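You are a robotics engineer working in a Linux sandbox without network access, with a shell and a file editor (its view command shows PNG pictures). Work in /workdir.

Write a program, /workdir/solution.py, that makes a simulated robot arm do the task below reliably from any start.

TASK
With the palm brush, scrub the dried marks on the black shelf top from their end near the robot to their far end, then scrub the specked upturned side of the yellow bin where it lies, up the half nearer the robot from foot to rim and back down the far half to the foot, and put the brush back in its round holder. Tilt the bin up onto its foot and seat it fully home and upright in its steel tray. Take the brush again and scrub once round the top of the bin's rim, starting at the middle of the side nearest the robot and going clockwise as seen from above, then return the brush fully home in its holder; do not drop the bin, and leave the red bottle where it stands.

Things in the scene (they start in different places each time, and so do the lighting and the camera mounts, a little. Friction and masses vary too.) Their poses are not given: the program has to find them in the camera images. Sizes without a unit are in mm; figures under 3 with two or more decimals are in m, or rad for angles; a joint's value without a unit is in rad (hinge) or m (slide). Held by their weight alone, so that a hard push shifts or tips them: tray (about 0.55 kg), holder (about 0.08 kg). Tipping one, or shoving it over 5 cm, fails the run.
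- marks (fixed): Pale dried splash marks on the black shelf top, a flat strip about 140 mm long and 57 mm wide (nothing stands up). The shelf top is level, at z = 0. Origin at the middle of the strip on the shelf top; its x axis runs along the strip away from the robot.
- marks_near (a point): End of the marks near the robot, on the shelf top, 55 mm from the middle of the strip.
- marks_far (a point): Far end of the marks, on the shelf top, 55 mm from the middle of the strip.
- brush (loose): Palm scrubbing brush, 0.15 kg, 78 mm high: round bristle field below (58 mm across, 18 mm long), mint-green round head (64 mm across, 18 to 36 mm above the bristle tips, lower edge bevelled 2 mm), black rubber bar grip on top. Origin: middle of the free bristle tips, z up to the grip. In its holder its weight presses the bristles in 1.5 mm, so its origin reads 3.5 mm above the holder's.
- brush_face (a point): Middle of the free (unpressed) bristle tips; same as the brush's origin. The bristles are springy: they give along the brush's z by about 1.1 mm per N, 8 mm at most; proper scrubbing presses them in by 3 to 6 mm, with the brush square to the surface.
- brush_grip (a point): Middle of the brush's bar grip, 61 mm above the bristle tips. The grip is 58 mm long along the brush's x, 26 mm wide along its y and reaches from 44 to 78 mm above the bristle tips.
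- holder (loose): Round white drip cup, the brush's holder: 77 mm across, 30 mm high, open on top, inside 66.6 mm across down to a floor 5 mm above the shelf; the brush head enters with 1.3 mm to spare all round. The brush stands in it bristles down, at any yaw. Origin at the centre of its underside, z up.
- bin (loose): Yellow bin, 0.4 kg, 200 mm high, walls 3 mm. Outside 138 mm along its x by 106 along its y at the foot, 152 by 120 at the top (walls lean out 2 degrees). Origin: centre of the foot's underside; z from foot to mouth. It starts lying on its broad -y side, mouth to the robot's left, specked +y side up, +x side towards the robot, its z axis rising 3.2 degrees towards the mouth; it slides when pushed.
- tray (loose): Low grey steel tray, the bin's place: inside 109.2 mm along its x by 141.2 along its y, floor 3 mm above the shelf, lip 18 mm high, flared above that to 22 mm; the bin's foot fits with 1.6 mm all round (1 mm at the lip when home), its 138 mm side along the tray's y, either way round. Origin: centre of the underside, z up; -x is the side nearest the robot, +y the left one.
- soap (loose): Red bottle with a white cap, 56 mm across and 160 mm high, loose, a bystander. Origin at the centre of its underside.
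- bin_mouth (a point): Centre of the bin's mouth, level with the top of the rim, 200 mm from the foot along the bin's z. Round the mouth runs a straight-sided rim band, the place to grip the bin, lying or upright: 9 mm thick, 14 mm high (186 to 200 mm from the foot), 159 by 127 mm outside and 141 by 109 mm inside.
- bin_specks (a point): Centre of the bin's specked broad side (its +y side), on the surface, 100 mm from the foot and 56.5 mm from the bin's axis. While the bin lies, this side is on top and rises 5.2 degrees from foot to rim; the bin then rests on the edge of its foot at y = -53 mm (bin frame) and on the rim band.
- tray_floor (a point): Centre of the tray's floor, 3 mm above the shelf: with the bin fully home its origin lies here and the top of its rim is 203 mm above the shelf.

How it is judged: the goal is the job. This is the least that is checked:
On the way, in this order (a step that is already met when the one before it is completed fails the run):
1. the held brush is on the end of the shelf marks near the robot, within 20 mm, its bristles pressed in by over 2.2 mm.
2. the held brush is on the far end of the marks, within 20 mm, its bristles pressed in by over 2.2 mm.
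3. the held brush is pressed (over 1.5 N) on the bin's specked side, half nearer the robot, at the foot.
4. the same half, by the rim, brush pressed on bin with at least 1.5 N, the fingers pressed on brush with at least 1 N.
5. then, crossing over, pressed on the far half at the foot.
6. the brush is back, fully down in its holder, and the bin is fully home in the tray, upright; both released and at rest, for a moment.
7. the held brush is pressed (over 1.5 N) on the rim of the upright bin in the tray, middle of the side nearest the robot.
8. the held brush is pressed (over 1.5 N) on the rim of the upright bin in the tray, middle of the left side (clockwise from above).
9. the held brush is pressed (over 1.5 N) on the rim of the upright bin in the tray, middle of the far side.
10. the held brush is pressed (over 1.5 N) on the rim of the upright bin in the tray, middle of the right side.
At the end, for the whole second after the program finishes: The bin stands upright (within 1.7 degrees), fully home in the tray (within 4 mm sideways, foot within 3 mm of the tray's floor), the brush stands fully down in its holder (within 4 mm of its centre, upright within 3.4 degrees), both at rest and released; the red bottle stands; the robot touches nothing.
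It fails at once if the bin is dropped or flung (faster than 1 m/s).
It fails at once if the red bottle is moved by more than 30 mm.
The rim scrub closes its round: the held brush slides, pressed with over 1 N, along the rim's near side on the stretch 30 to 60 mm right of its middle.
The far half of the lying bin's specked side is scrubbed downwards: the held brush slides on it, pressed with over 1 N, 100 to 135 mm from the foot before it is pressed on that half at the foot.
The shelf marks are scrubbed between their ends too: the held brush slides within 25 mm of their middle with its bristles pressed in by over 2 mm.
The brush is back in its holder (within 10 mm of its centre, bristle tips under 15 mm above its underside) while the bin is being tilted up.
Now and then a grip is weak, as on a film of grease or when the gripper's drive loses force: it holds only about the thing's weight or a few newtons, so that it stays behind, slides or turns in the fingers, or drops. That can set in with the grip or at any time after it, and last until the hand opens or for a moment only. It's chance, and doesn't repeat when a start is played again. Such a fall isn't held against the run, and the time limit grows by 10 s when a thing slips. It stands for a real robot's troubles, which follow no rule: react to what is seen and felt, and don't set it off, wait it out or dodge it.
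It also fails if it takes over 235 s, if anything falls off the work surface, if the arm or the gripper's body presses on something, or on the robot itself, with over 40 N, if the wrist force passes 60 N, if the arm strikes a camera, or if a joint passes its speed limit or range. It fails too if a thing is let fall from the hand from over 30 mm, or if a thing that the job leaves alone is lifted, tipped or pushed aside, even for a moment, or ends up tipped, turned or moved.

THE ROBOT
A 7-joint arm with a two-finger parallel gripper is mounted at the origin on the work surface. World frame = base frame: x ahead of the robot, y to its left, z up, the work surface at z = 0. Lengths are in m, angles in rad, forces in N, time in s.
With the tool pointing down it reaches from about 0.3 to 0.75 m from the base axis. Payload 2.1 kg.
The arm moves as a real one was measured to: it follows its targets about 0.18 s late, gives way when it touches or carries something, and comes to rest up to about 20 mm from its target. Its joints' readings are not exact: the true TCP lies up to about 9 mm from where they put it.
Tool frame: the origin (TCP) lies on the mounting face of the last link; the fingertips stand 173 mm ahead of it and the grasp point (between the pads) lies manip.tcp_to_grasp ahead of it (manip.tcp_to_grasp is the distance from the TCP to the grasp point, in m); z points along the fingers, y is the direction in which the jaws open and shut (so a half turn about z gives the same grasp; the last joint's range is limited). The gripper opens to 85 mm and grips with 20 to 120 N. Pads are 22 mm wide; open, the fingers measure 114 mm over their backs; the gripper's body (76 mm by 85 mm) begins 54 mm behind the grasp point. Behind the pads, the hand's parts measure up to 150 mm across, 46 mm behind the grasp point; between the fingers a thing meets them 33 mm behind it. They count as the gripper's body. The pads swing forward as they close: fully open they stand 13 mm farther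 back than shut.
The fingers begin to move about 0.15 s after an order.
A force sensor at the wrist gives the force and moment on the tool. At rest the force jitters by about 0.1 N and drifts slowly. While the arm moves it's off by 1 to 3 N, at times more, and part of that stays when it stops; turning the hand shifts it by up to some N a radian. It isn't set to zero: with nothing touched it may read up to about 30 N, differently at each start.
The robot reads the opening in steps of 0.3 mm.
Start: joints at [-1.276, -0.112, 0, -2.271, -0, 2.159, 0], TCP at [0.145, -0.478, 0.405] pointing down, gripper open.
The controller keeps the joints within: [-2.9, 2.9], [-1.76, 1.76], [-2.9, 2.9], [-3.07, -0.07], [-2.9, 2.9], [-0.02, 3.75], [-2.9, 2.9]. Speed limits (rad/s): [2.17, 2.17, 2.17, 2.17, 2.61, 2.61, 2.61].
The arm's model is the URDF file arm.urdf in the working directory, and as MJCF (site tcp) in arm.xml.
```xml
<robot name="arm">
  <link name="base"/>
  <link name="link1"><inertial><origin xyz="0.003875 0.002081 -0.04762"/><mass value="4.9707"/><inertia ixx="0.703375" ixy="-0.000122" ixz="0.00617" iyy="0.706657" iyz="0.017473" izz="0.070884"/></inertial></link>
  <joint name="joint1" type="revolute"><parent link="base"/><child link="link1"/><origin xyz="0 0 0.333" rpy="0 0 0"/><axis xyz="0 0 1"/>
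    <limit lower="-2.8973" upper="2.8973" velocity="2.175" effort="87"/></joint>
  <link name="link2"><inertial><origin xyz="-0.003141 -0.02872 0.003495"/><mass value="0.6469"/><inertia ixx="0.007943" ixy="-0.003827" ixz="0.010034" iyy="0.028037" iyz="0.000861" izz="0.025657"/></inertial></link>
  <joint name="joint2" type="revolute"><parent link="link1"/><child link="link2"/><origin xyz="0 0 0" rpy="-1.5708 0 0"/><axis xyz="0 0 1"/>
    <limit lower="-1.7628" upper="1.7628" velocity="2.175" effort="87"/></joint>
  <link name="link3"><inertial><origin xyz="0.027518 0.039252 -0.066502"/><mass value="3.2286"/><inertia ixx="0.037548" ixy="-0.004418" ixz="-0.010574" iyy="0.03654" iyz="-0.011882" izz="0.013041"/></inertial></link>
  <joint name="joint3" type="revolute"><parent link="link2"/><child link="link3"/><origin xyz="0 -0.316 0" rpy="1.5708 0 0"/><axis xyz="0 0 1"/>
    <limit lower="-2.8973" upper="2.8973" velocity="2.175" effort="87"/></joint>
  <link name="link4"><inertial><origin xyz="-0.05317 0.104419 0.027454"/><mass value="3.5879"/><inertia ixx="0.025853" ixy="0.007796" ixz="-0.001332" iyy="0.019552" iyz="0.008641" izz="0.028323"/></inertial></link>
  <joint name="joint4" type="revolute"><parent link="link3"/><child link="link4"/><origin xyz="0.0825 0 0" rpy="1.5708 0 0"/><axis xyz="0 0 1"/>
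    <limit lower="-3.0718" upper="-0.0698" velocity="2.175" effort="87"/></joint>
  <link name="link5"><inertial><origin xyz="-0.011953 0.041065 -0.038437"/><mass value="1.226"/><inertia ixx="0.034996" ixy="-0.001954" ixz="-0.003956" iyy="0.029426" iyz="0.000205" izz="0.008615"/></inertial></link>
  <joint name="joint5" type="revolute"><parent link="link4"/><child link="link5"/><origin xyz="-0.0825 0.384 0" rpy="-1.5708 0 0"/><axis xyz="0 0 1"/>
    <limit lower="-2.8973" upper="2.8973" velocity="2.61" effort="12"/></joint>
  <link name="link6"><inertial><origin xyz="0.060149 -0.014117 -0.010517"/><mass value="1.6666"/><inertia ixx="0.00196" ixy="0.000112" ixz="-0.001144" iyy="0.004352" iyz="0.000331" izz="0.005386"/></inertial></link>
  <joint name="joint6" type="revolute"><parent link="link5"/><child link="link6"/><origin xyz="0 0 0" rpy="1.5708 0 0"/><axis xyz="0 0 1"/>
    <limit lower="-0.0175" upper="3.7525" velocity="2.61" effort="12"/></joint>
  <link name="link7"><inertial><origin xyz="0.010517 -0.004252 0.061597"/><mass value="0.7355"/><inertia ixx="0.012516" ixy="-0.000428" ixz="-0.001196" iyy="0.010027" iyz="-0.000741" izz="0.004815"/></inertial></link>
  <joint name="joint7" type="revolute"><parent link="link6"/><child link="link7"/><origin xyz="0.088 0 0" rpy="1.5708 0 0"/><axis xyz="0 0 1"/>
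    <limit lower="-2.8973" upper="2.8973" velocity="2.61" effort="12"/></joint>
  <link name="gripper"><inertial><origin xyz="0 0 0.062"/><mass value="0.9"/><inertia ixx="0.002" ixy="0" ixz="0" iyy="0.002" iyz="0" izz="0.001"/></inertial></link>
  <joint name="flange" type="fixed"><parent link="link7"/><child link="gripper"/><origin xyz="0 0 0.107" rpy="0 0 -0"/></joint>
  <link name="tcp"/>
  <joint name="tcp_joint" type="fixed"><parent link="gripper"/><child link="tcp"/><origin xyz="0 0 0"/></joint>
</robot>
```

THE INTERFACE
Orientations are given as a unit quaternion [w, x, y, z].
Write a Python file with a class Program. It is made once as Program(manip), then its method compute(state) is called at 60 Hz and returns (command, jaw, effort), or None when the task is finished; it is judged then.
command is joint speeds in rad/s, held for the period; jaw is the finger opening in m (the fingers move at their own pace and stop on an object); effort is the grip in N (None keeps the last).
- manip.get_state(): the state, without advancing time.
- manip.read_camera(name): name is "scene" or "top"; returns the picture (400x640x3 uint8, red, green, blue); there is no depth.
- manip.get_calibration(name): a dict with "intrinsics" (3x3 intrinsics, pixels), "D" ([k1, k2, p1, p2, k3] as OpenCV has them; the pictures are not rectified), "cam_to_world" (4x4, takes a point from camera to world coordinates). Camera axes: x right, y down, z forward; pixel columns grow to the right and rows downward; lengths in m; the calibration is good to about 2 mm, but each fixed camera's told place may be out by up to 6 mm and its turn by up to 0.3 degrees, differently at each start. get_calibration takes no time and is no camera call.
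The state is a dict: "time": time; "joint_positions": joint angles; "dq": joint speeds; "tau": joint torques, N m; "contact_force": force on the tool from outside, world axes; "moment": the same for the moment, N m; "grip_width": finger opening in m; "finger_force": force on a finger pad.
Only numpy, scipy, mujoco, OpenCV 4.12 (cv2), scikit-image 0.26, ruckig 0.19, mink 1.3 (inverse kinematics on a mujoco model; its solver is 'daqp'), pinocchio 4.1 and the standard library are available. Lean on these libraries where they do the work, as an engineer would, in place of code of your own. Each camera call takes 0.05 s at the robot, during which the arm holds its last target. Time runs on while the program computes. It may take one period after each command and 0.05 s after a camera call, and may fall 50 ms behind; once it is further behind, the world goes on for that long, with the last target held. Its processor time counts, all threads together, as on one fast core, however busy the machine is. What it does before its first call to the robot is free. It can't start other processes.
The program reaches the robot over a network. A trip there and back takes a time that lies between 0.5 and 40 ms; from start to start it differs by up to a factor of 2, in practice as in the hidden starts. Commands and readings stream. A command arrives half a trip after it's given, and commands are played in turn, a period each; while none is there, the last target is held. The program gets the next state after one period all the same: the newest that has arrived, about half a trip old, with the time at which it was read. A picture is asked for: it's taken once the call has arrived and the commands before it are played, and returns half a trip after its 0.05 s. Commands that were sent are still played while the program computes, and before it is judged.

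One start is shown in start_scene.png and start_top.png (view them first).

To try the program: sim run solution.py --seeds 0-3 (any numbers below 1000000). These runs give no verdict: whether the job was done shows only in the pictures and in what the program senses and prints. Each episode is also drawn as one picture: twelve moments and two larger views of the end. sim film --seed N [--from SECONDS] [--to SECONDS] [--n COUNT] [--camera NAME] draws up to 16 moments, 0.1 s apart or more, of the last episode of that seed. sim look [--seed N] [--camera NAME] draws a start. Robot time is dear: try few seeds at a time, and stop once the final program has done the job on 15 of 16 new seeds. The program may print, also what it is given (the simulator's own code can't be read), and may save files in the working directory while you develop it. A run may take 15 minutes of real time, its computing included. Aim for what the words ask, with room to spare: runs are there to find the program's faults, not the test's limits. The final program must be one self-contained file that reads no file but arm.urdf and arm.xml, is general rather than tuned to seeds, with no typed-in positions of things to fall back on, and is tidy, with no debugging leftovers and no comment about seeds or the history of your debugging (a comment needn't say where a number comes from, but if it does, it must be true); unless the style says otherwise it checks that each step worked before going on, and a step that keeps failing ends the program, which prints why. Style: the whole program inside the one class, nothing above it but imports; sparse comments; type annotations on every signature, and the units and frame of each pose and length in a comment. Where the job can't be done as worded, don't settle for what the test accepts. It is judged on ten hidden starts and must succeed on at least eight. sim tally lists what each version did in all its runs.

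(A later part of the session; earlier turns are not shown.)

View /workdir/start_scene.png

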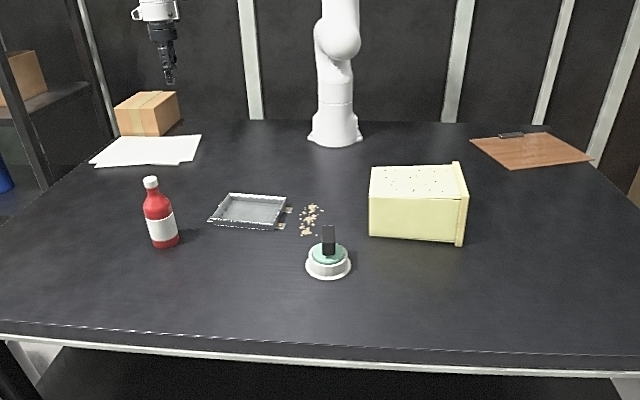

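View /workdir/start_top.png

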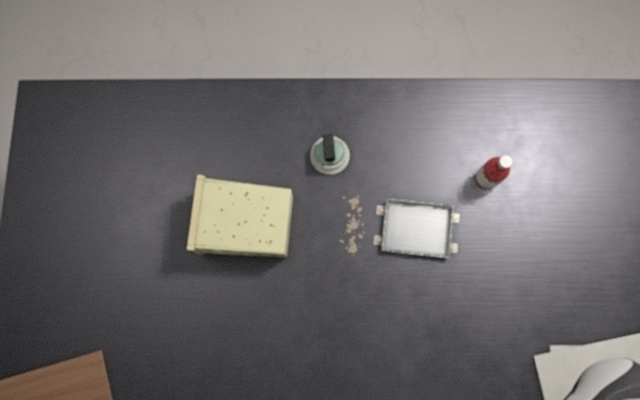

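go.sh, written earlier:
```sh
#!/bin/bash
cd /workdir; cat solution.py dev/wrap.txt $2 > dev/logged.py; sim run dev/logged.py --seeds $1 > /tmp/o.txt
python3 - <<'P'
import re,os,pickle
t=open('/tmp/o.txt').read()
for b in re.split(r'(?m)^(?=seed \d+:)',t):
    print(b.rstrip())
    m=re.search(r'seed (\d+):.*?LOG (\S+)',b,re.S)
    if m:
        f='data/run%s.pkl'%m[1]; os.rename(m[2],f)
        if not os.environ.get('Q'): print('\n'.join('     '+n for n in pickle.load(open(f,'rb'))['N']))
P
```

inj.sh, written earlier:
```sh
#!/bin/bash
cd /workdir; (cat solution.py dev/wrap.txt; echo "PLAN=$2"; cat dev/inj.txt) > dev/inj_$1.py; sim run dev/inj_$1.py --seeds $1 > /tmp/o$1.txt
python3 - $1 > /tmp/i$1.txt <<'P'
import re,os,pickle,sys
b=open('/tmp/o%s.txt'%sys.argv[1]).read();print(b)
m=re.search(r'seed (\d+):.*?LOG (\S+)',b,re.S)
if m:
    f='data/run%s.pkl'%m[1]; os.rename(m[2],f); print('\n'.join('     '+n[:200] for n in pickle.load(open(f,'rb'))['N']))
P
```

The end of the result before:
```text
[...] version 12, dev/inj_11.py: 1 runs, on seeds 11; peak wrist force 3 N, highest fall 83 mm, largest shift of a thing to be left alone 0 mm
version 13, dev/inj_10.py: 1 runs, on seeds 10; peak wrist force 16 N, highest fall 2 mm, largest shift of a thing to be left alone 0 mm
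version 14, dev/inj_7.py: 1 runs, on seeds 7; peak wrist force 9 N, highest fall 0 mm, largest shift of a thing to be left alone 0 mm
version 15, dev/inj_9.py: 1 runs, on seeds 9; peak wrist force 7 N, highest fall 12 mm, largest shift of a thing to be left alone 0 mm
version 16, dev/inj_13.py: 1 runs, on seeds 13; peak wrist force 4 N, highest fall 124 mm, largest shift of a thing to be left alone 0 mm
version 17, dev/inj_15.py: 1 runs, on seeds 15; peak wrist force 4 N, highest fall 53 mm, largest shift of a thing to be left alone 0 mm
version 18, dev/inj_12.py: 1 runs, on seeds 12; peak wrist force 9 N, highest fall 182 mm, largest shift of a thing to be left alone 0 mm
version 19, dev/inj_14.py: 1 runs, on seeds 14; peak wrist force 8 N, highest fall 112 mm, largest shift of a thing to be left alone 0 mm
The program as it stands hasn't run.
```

```bash
cd /workdir && cp solution.py dev/noted.py && sed -i 's#cat solution.py dev/wrap.txt#cat dev/noted.py dev/wrap.txt#' dev/go.sh dev/inj.sh && python3 - <<'P'
import re
p='dev/noted.py'; s=open(p).read()
def rep(a,b,n=1):
    global s
    assert s.count(a)==n,(a,s.count(a))
    s=s.replace(a,b)
rep("    TRIES = 4\n","    TRIES = 5\n")
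rep("""        self.yielding = True
        for _ in range(3):
            self.effort = 20.0""","""        self.yielding = True
        for _ in range(self.TRIES):
            self.effort = 20.0""")
open(p,'w').write(s)
P
cat > dev/clean.py <<'P'
import re
s=open('/workdir/dev/noted.py').read()
s=s.replace('''    def note(self, *a: Any) -> None:
        pass

''','')
s=''.join(l for l in s.splitlines(True) if not re.match(r'\s*(self\.note\(|log = \[\]|log\.append\()',l))
open('/workdir/solution.py','w').write(s)
P
python3 dev/clean.py; awk 'length>120{print FILENAME":"FNR": "length": "$0}' solution.py; python3 -m pyflakes solution.py 2>&1 | head; which flake8 ruff pylint black
```

```text
solution.py:26: 121:     Parts = list[tuple[np.ndarray, Optional[str]]]  # convex part (corners, m, own frame) and the channel it is bright in
solution.py:67: 123:         walls = np.vstack([box(0.134, 0.106, 0), box(0.138, 0.102, 0), box(0.151, 0.112, 0.186), box(0.144, 0.119, 0.186)])
solution.py:73: 121:         self.held_parts = self.brush_parts + [(box(0.026, 0.06, 0.044, 0.09), None), (box(0.08, 0.04, 0.058, 0.1), None)]
solution.py:193: 122:         """The rim's frame (x away from the robot, y to its left), the brush's world yaw, and hand poses leading to it."""
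solution.py:323: 128:         goals = [self.pose(spot + (0, 0, 0.04), (0, 0, yaw)) @ np.linalg.inv(self.in_hand) for yaw in np.arange(12) * np.pi / 6]
solution.py:373: 130:         x, shares = self.fit(self.look(), [(self.bin_parts, lambda x: self.nudge(hand, x) @ self.in_hand)], spread, (10, 5, 3, 2))
solution.py:399: 133:         options.sort(key=lambda grip: (round(np.linalg.norm((lying @ grip)[:2, 3]), 3), abs(self.seed(lying @ grip)[6]) > np.pi / 2))
solution.py:592: 121:         x, y, z = self.apply(np.linalg.inv(self.tray), self.apply(self.bin, (0, 0, 0.2)))  # m, mouth in the tray's frame
solution.py:601: 125:         floors = [(self.holder, self.BRUSH_HOME, 0.012), (np.eye(4), -0.0015, np.inf), (self.upturned_side(), -0.0015, 0.17)]
solution.py:747: 125:         tops = {"tray": 0.022, "holder": 0.03, "bottle": 0.16, "bin": self.apply(self.bin, self.bin_parts[1][0])[:, 2].max()}
solution.py:748: 125:         top = max([z for name, z in tops.items() if self.room(way, [name]).min() < (0.065 if z > 0.1 else 0.045)], default=0)
solution.py:780: 122:         for i, (parts, guess, reaches) in enumerate([(self.bin_parts, lying, (8, 4)), (self.holder_parts, holder, (8, 4)),
solution.py:811: 126:         scores = {yaw: np.min(under(yaw, 0.07), 0) - np.max(under(yaw, 0.02), 0) for yaw in np.radians(np.arange(-90, 90, 3))}
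solution.py:886: 128:         slopes = np.vstack([(self.project(cam, head + 0.001 * np.eye(3)) - self.project(cam, head)).T / 0.001 for cam in views])
solution.py:900: 125:         T = max(guesses + [self.refit(views, self.brush_parts, guess, spread, (5, 3, 2))[0] for guess in guesses], key=score)
solution.py:956: 128:             return [(self.project(cam, self.apply(place(x), e[:, :3])) * e[:, 3:5]).sum(1) - e[:, 5] for cam, place, e in found]
solution.py:964: 131:             found = [(cam, place, self.edges(views[cam], cam, parts, place(x), reach)) for cam in views for parts, place in things]
solution.py:967: 121:         return x, [np.count_nonzero((abs(d) < 1) & (e[:, 6] > 0)) / max(len(d), 10) for (_, _, e), d in zip(found, last)]
solution.py:1019: 122:             contrast, colour = (p[:, :3].mean(1) - p[:, -3:].mean(1) for p in (light, self.sample(view["yellow"], lines)))
which: no flake8 in (/usr/local/sbin:/usr/local/bin:/usr/sbin:/usr/bin:/sbin:/bin)
which: no ruff in (/usr/local/sbin:/usr/local/bin:/usr/sbin:/usr/bin:/sbin:/bin)
which: no pylint in (/usr/local/sbin:/usr/local/bin:/usr/sbin:/usr/bin:/sbin:/bin)
which: no black in (/usr/local/sbin:/usr/local/bin:/usr/sbin:/usr/bin:/sbin:/bin)
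```

```bash
cd /workdir && python3 - <<'P'
p='dev/noted.py'; s=open(p).read()
def rep(a,b,n=1):
    global s
    assert s.count(a)==n,(a,s.count(a))
    s=s.replace(a,b)
rep("# convex part (corners, m, own frame) and the channel it is bright in","# convex part's corners (m, own frame), channel it is bright in")
rep("""        walls = np.vstack([box(0.134, 0.106, 0), box(0.138, 0.102, 0), box(0.151, 0.112, 0.186), box(0.144, 0.119, 0.186)])
""","""        walls = np.vstack([box(0.134, 0.106, 0), box(0.138, 0.102, 0),
                           box(0.151, 0.112, 0.186), box(0.144, 0.119, 0.186)])
""")
rep("""        self.held_parts = self.brush_parts + [(box(0.026, 0.06, 0.044, 0.09), None), (box(0.08, 0.04, 0.058, 0.1), None)]
""","""        fingers = [(box(0.026, 0.06, 0.044, 0.09), None), (box(0.08, 0.04, 0.058, 0.1), None)]
        self.held_parts = self.brush_parts + fingers
""")
rep('''"""The rim's frame (x away from the robot, y to its left), the brush's world yaw, and hand poses leading to it."""''',
    '''"""The rim's pose (x away from the robot, y to its left), the brush's world yaw, and hand poses up to it."""''')
rep("""        goals = [self.pose(spot + (0, 0, 0.04), (0, 0, yaw)) @ np.linalg.inv(self.in_hand) for yaw in np.arange(12) * np.pi / 6]
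""","""        goals = [self.pose(spot + (0, 0, 0.04), (0, 0, yaw)) @ np.linalg.inv(self.in_hand)
                 for yaw in np.arange(12) * np.pi / 6]
""")
rep("""        x, shares = self.fit(self.look(), [(self.bin_parts, lambda x: self.nudge(hand, x) @ self.in_hand)], spread, (10, 5, 3, 2))
""","""        thing = self.bin_parts, lambda x: self.nudge(hand, x) @ self.in_hand
        x, shares = self.fit(self.look(), [thing], spread, (10, 5, 3, 2))
""")
rep("""    def sight_bin(self, spread: ArrayLike) -> None:
""","""    def sight_bin(self, spread: ArrayLike) -> None:
        \"\"\"Measures how the bin hangs in the hand; spread (m and rad, world axes) is how far it may have strayed.\"\"\"
""")
rep("""        options.sort(key=lambda grip: (round(np.linalg.norm((lying @ grip)[:2, 3]), 3), abs(self.seed(lying @ grip)[6]) > np.pi / 2))
""","""        options.sort(key=lambda grip: (round(np.linalg.norm((lying @ grip)[:2, 3]), 3),
                                       abs(self.seed(lying @ grip)[6]) > np.pi / 2))
""")
rep("# m, mouth in the tray's frame","# m, mouth, tray frame")
rep("""        floors = [(self.holder, self.BRUSH_HOME, 0.012), (np.eye(4), -0.0015, np.inf), (self.upturned_side(), -0.0015, 0.17)]
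""","""        # The holder, the shelf and the lying bin: pose, and the brush's height and greatest distance (m) in it.
        floors = [(self.holder, self.BRUSH_HOME, 0.012), (np.eye(4), -0.0015, np.inf),
                  (self.upturned_side(), -0.0015, 0.17)]
""")
rep("""        tops = {"tray": 0.022, "holder": 0.03, "bottle": 0.16, "bin": self.apply(self.bin, self.bin_parts[1][0])[:, 2].max()}
        top = max([z for name, z in tops.items() if self.room(way, [name]).min() < (0.065 if z > 0.1 else 0.045)], default=0)
""","""        band = self.apply(self.bin, self.bin_parts[1][0])
        tops = {"tray": 0.022, "holder": 0.03, "bottle": 0.16, "bin": band[:, 2].max()}  # m, world z
        top = max([0] + [z for name, z in tops.items() if self.room(way, [name]).min() < (0.065 if z > 0.1 else 0.045)])
""")
rep("""        things = []
        for i, (parts, guess, reaches) in enumerate([(self.bin_parts, lying, (8, 4)), (self.holder_parts, holder, (8, 4)),
                                                     (self.tray_parts, self.find_tray(views), (3,))]):
""","""        guesses = [(self.bin_parts, lying, (8, 4)), (self.holder_parts, holder, (8, 4)),
                   (self.tray_parts, self.find_tray(views), (3,))]
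        things = []
        for i, (parts, guess, reaches) in enumerate(guesses):
""")
rep("""        scores = {yaw: np.min(under(yaw, 0.07), 0) - np.max(under(yaw, 0.02), 0) for yaw in np.radians(np.arange(-90, 90, 3))}
""","""        scores = {yaw: np.min(under(yaw, 0.07), 0) - np.max(under(yaw, 0.02), 0)
                  for yaw in np.radians(np.arange(-90, 90, 3))}
""")
rep("""        slopes = np.vstack([(self.project(cam, head + 0.001 * np.eye(3)) - self.project(cam, head)).T / 0.001 for cam in views])
""","""        slopes = np.vstack([(self.project(cam, head + 0.001 * np.eye(3)) - self.project(cam, head)).T / 0.001
                            for cam in views])
""")
rep("""        T = max(guesses + [self.refit(views, self.brush_parts, guess, spread, (5, 3, 2))[0] for guess in guesses], key=score)
""","""        fitted = [self.refit(views, self.brush_parts, guess, spread, (5, 3, 2))[0] for guess in guesses]
        T = max(guesses + fitted, key=score)
""")
rep("""            return [(self.project(cam, self.apply(place(x), e[:, :3])) * e[:, 3:5]).sum(1) - e[:, 5] for cam, place, e in found]
""","""            return [(self.project(cam, self.apply(place(x), e[:, :3])) * e[:, 3:5]).sum(1) - e[:, 5]
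                    for cam, place, e in found]
""")
rep("""            found = [(cam, place, self.edges(views[cam], cam, parts, place(x), reach)) for cam in views for parts, place in things]
""","""            found = [(cam, place, self.edges(views[cam], cam, parts, place(x), reach))
                     for cam in views for parts, place in things]
""")
rep("""        return x, [np.count_nonzero((abs(d) < 1) & (e[:, 6] > 0)) / max(len(d), 10) for (_, _, e), d in zip(found, last)]
""","""        return x, [np.sum((abs(d) < 1) & (e[:, 6] > 0)) / max(len(d), 10) for (_, _, e), d in zip(found, last)]
""")
rep("""            contrast, colour = (p[:, :3].mean(1) - p[:, -3:].mean(1) for p in (light, self.sample(view["yellow"], lines)))
""","""            yellow = self.sample(view["yellow"], lines)
            contrast, colour = (p[:, :3].mean(1) - p[:, -3:].mean(1) for p in (light, yellow))
""")
# units in the docstrings of the helpers that take poses and lengths
rep("""    def pick(self, name: str, grip: np.ndarray, opening: float, width: Optional[float] = None) -> Steps:
""","""    def pick(self, name: str, grip: np.ndarray, opening: float, width: Optional[float] = None) -> Steps:
        \"\"\"Comes in open by opening m to the hand pose grip (world), and closes on something width m thick.\"\"\"
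""")
rep('''"""Grips, opening and gripping again if the pads' force does not come up."""''','''"""Grips something width m thick, opening (m) and gripping again if the pads' force does not come up."""''')
rep("def open(self, width: float) -> Steps:","def open(self, width: float) -> Steps:  # m")
rep("def release(self, width: float) -> Steps:","def release(self, width: float) -> Steps:  # m, opening")
rep("def lift(self, height: float) -> Steps:","def lift(self, height: float) -> Steps:  # m, along world z")
rep('"""Goes down until it is held up with force N, giving way sideways to whatever guides it."""','"""Goes down by at most distance m, at speed m/s, until held up with force N; gives way sideways."""')
rep("def on_plane(self, cam: str, pixels: ArrayLike, z: float) -> np.ndarray:","def on_plane(self, cam: str, pixels: ArrayLike, z: float) -> np.ndarray:  # z and result: m, world")
rep("def project(self, cam: str, points: np.ndarray) -> np.ndarray:","def project(self, cam: str, points: np.ndarray) -> np.ndarray:  # m, world -> pixels")
rep("def pose(place: ArrayLike = (0, 0, 0), turn: ArrayLike = (0, 0, 0)) -> np.ndarray:","def pose(place: ArrayLike = (0, 0, 0), turn: ArrayLike = (0, 0, 0)) -> np.ndarray:  # m, rotation vector in rad")
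rep("def box(x: float, y: float, *heights: float) -> np.ndarray:","def box(x: float, y: float, *heights: float) -> np.ndarray:  # m, corners about the z axis")
rep("def disc(radius: float, *heights: float) -> np.ndarray:","def disc(radius: float, *heights: float) -> np.ndarray:  # m, rings about the z axis")
rep("        self.bin = self.brush = self.holder = self.marks = np.eye(4)\n","        self.bin = self.brush = self.holder = self.marks = np.eye(4)  # poses, set by survey\n")
rep("        self.bottle = np.zeros(3)\n","        self.bottle = np.zeros(3)  # m, world\n")
rep("        self.jaw, self.effort = 0.085, 20.0\n","        self.jaw, self.effort = 0.085, 20.0  # m, N\n")
rep("""        self.eyes = {cam: np.array(lens["cam_to_world"]) for cam, lens in self.lenses.items()}
""","""        self.eyes = {cam: np.array(lens["cam_to_world"]) for cam, lens in self.lenses.items()}  # camera poses
""")
open(p,'w').write(s)
P
python3 dev/clean.py; awk 'length>120{print FILENAME":"FNR": "length": "$0}' solution.py; python3 - <<'P'
import ast
t=ast.parse(open('/workdir/solution.py').read())
for n in ast.walk(t):
    if isinstance(n,ast.FunctionDef):
        if n.returns is None or any(a.annotation is None for a in n.args.args if a.arg!='self'): print('ann',n.name)
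        st={x.id for x in ast.walk(n) if isinstance(x,ast.Name) and isinstance(x.ctx,ast.Store)}|{a.arg for a in n.args.args}
        ld={x.id for x in ast.walk(n) if isinstance(x,ast.Name) and isinstance(x.ctx,ast.Load)}
        if st-ld-{'_','self'}: print('unused',n.name,st-ld)
defs={n.name for n in t.body[-1].body if isinstance(n,ast.FunctionDef)}
at={x.attr for x in ast.walk(t) if isinstance(x,ast.Attribute) and isinstance(x.ctx,ast.Load)}
print(defs-at)
print({x.attr for x in ast.walk(t) if isinstance(x,ast.Attribute) and isinstance(x.ctx,ast.Store)}-at)
P
grep -n "note\|log" solution.py; time sim run solution.py --seeds 100-103
```

```text
{'compute', '__init__'}
{'target_position', 'max_acceleration', 'max_velocity', 'max_jerk'}
844:        weight = cv2.morphologyEx(cv2.GaussianBlur(tan, (0, 0), 1), cv2.MORPH_TOPHAT, np.ones((21, 21)))
seed 100: ran (132.38 s, 1.09 s of it while the program computed)
  peaks (forces smoothed over 0.04 s; joint_speed as a share of its limit): {'wrist_N': 7.18, 'joint_speed': 0.58}
  printed:
    Done: the bin is home in its tray and the brush is in its holder.
seed 101: ran (131.24 s, 1.21 s of it while the program computed)
  peaks (forces smoothed over 0.04 s; joint_speed as a share of its limit): {'wrist_N': 8.96, 'joint_speed': 0.58}
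  printed:
    Done: the bin is home in its tray and the brush is in its holder.
seed 102: ran (130.19 s, 1.04 s of it while the program computed)
  peaks (forces smoothed over 0.04 s; joint_speed as a share of its limit): {'wrist_N': 8.6, 'joint_speed': 0.58}
  printed:
    Done: the bin is home in its tray and the brush is in its holder.
seed 103: ran (129.32 s, 1.15 s of it while the program computed)
  peaks (forces smoothed over 0.04 s; joint_speed as a share of its limit): {'wrist_N': 9.97, 'joint_speed': 0.58}
  printed:
    Done: the bin is home in its tray and the brush is in its holder.
seed 100 drawn, picture: /workdir/pics/film_57_100.png
seed 101 drawn, picture: /workdir/pics/film_57_101.png
seed 102 drawn, picture: /workdir/pics/film_57_102.png
seed 103 drawn, picture: /workdir/pics/film_57_103.png
4 run

real	3m25.646s
user	0m0.038s
sys	0m0.013s
```

View /workdir/pics/film_57_100.png

View /workdir/pics/film_57_101.png

View /workdir/pics/film_57_102.png

View /workdir/pics/film_57_103.png

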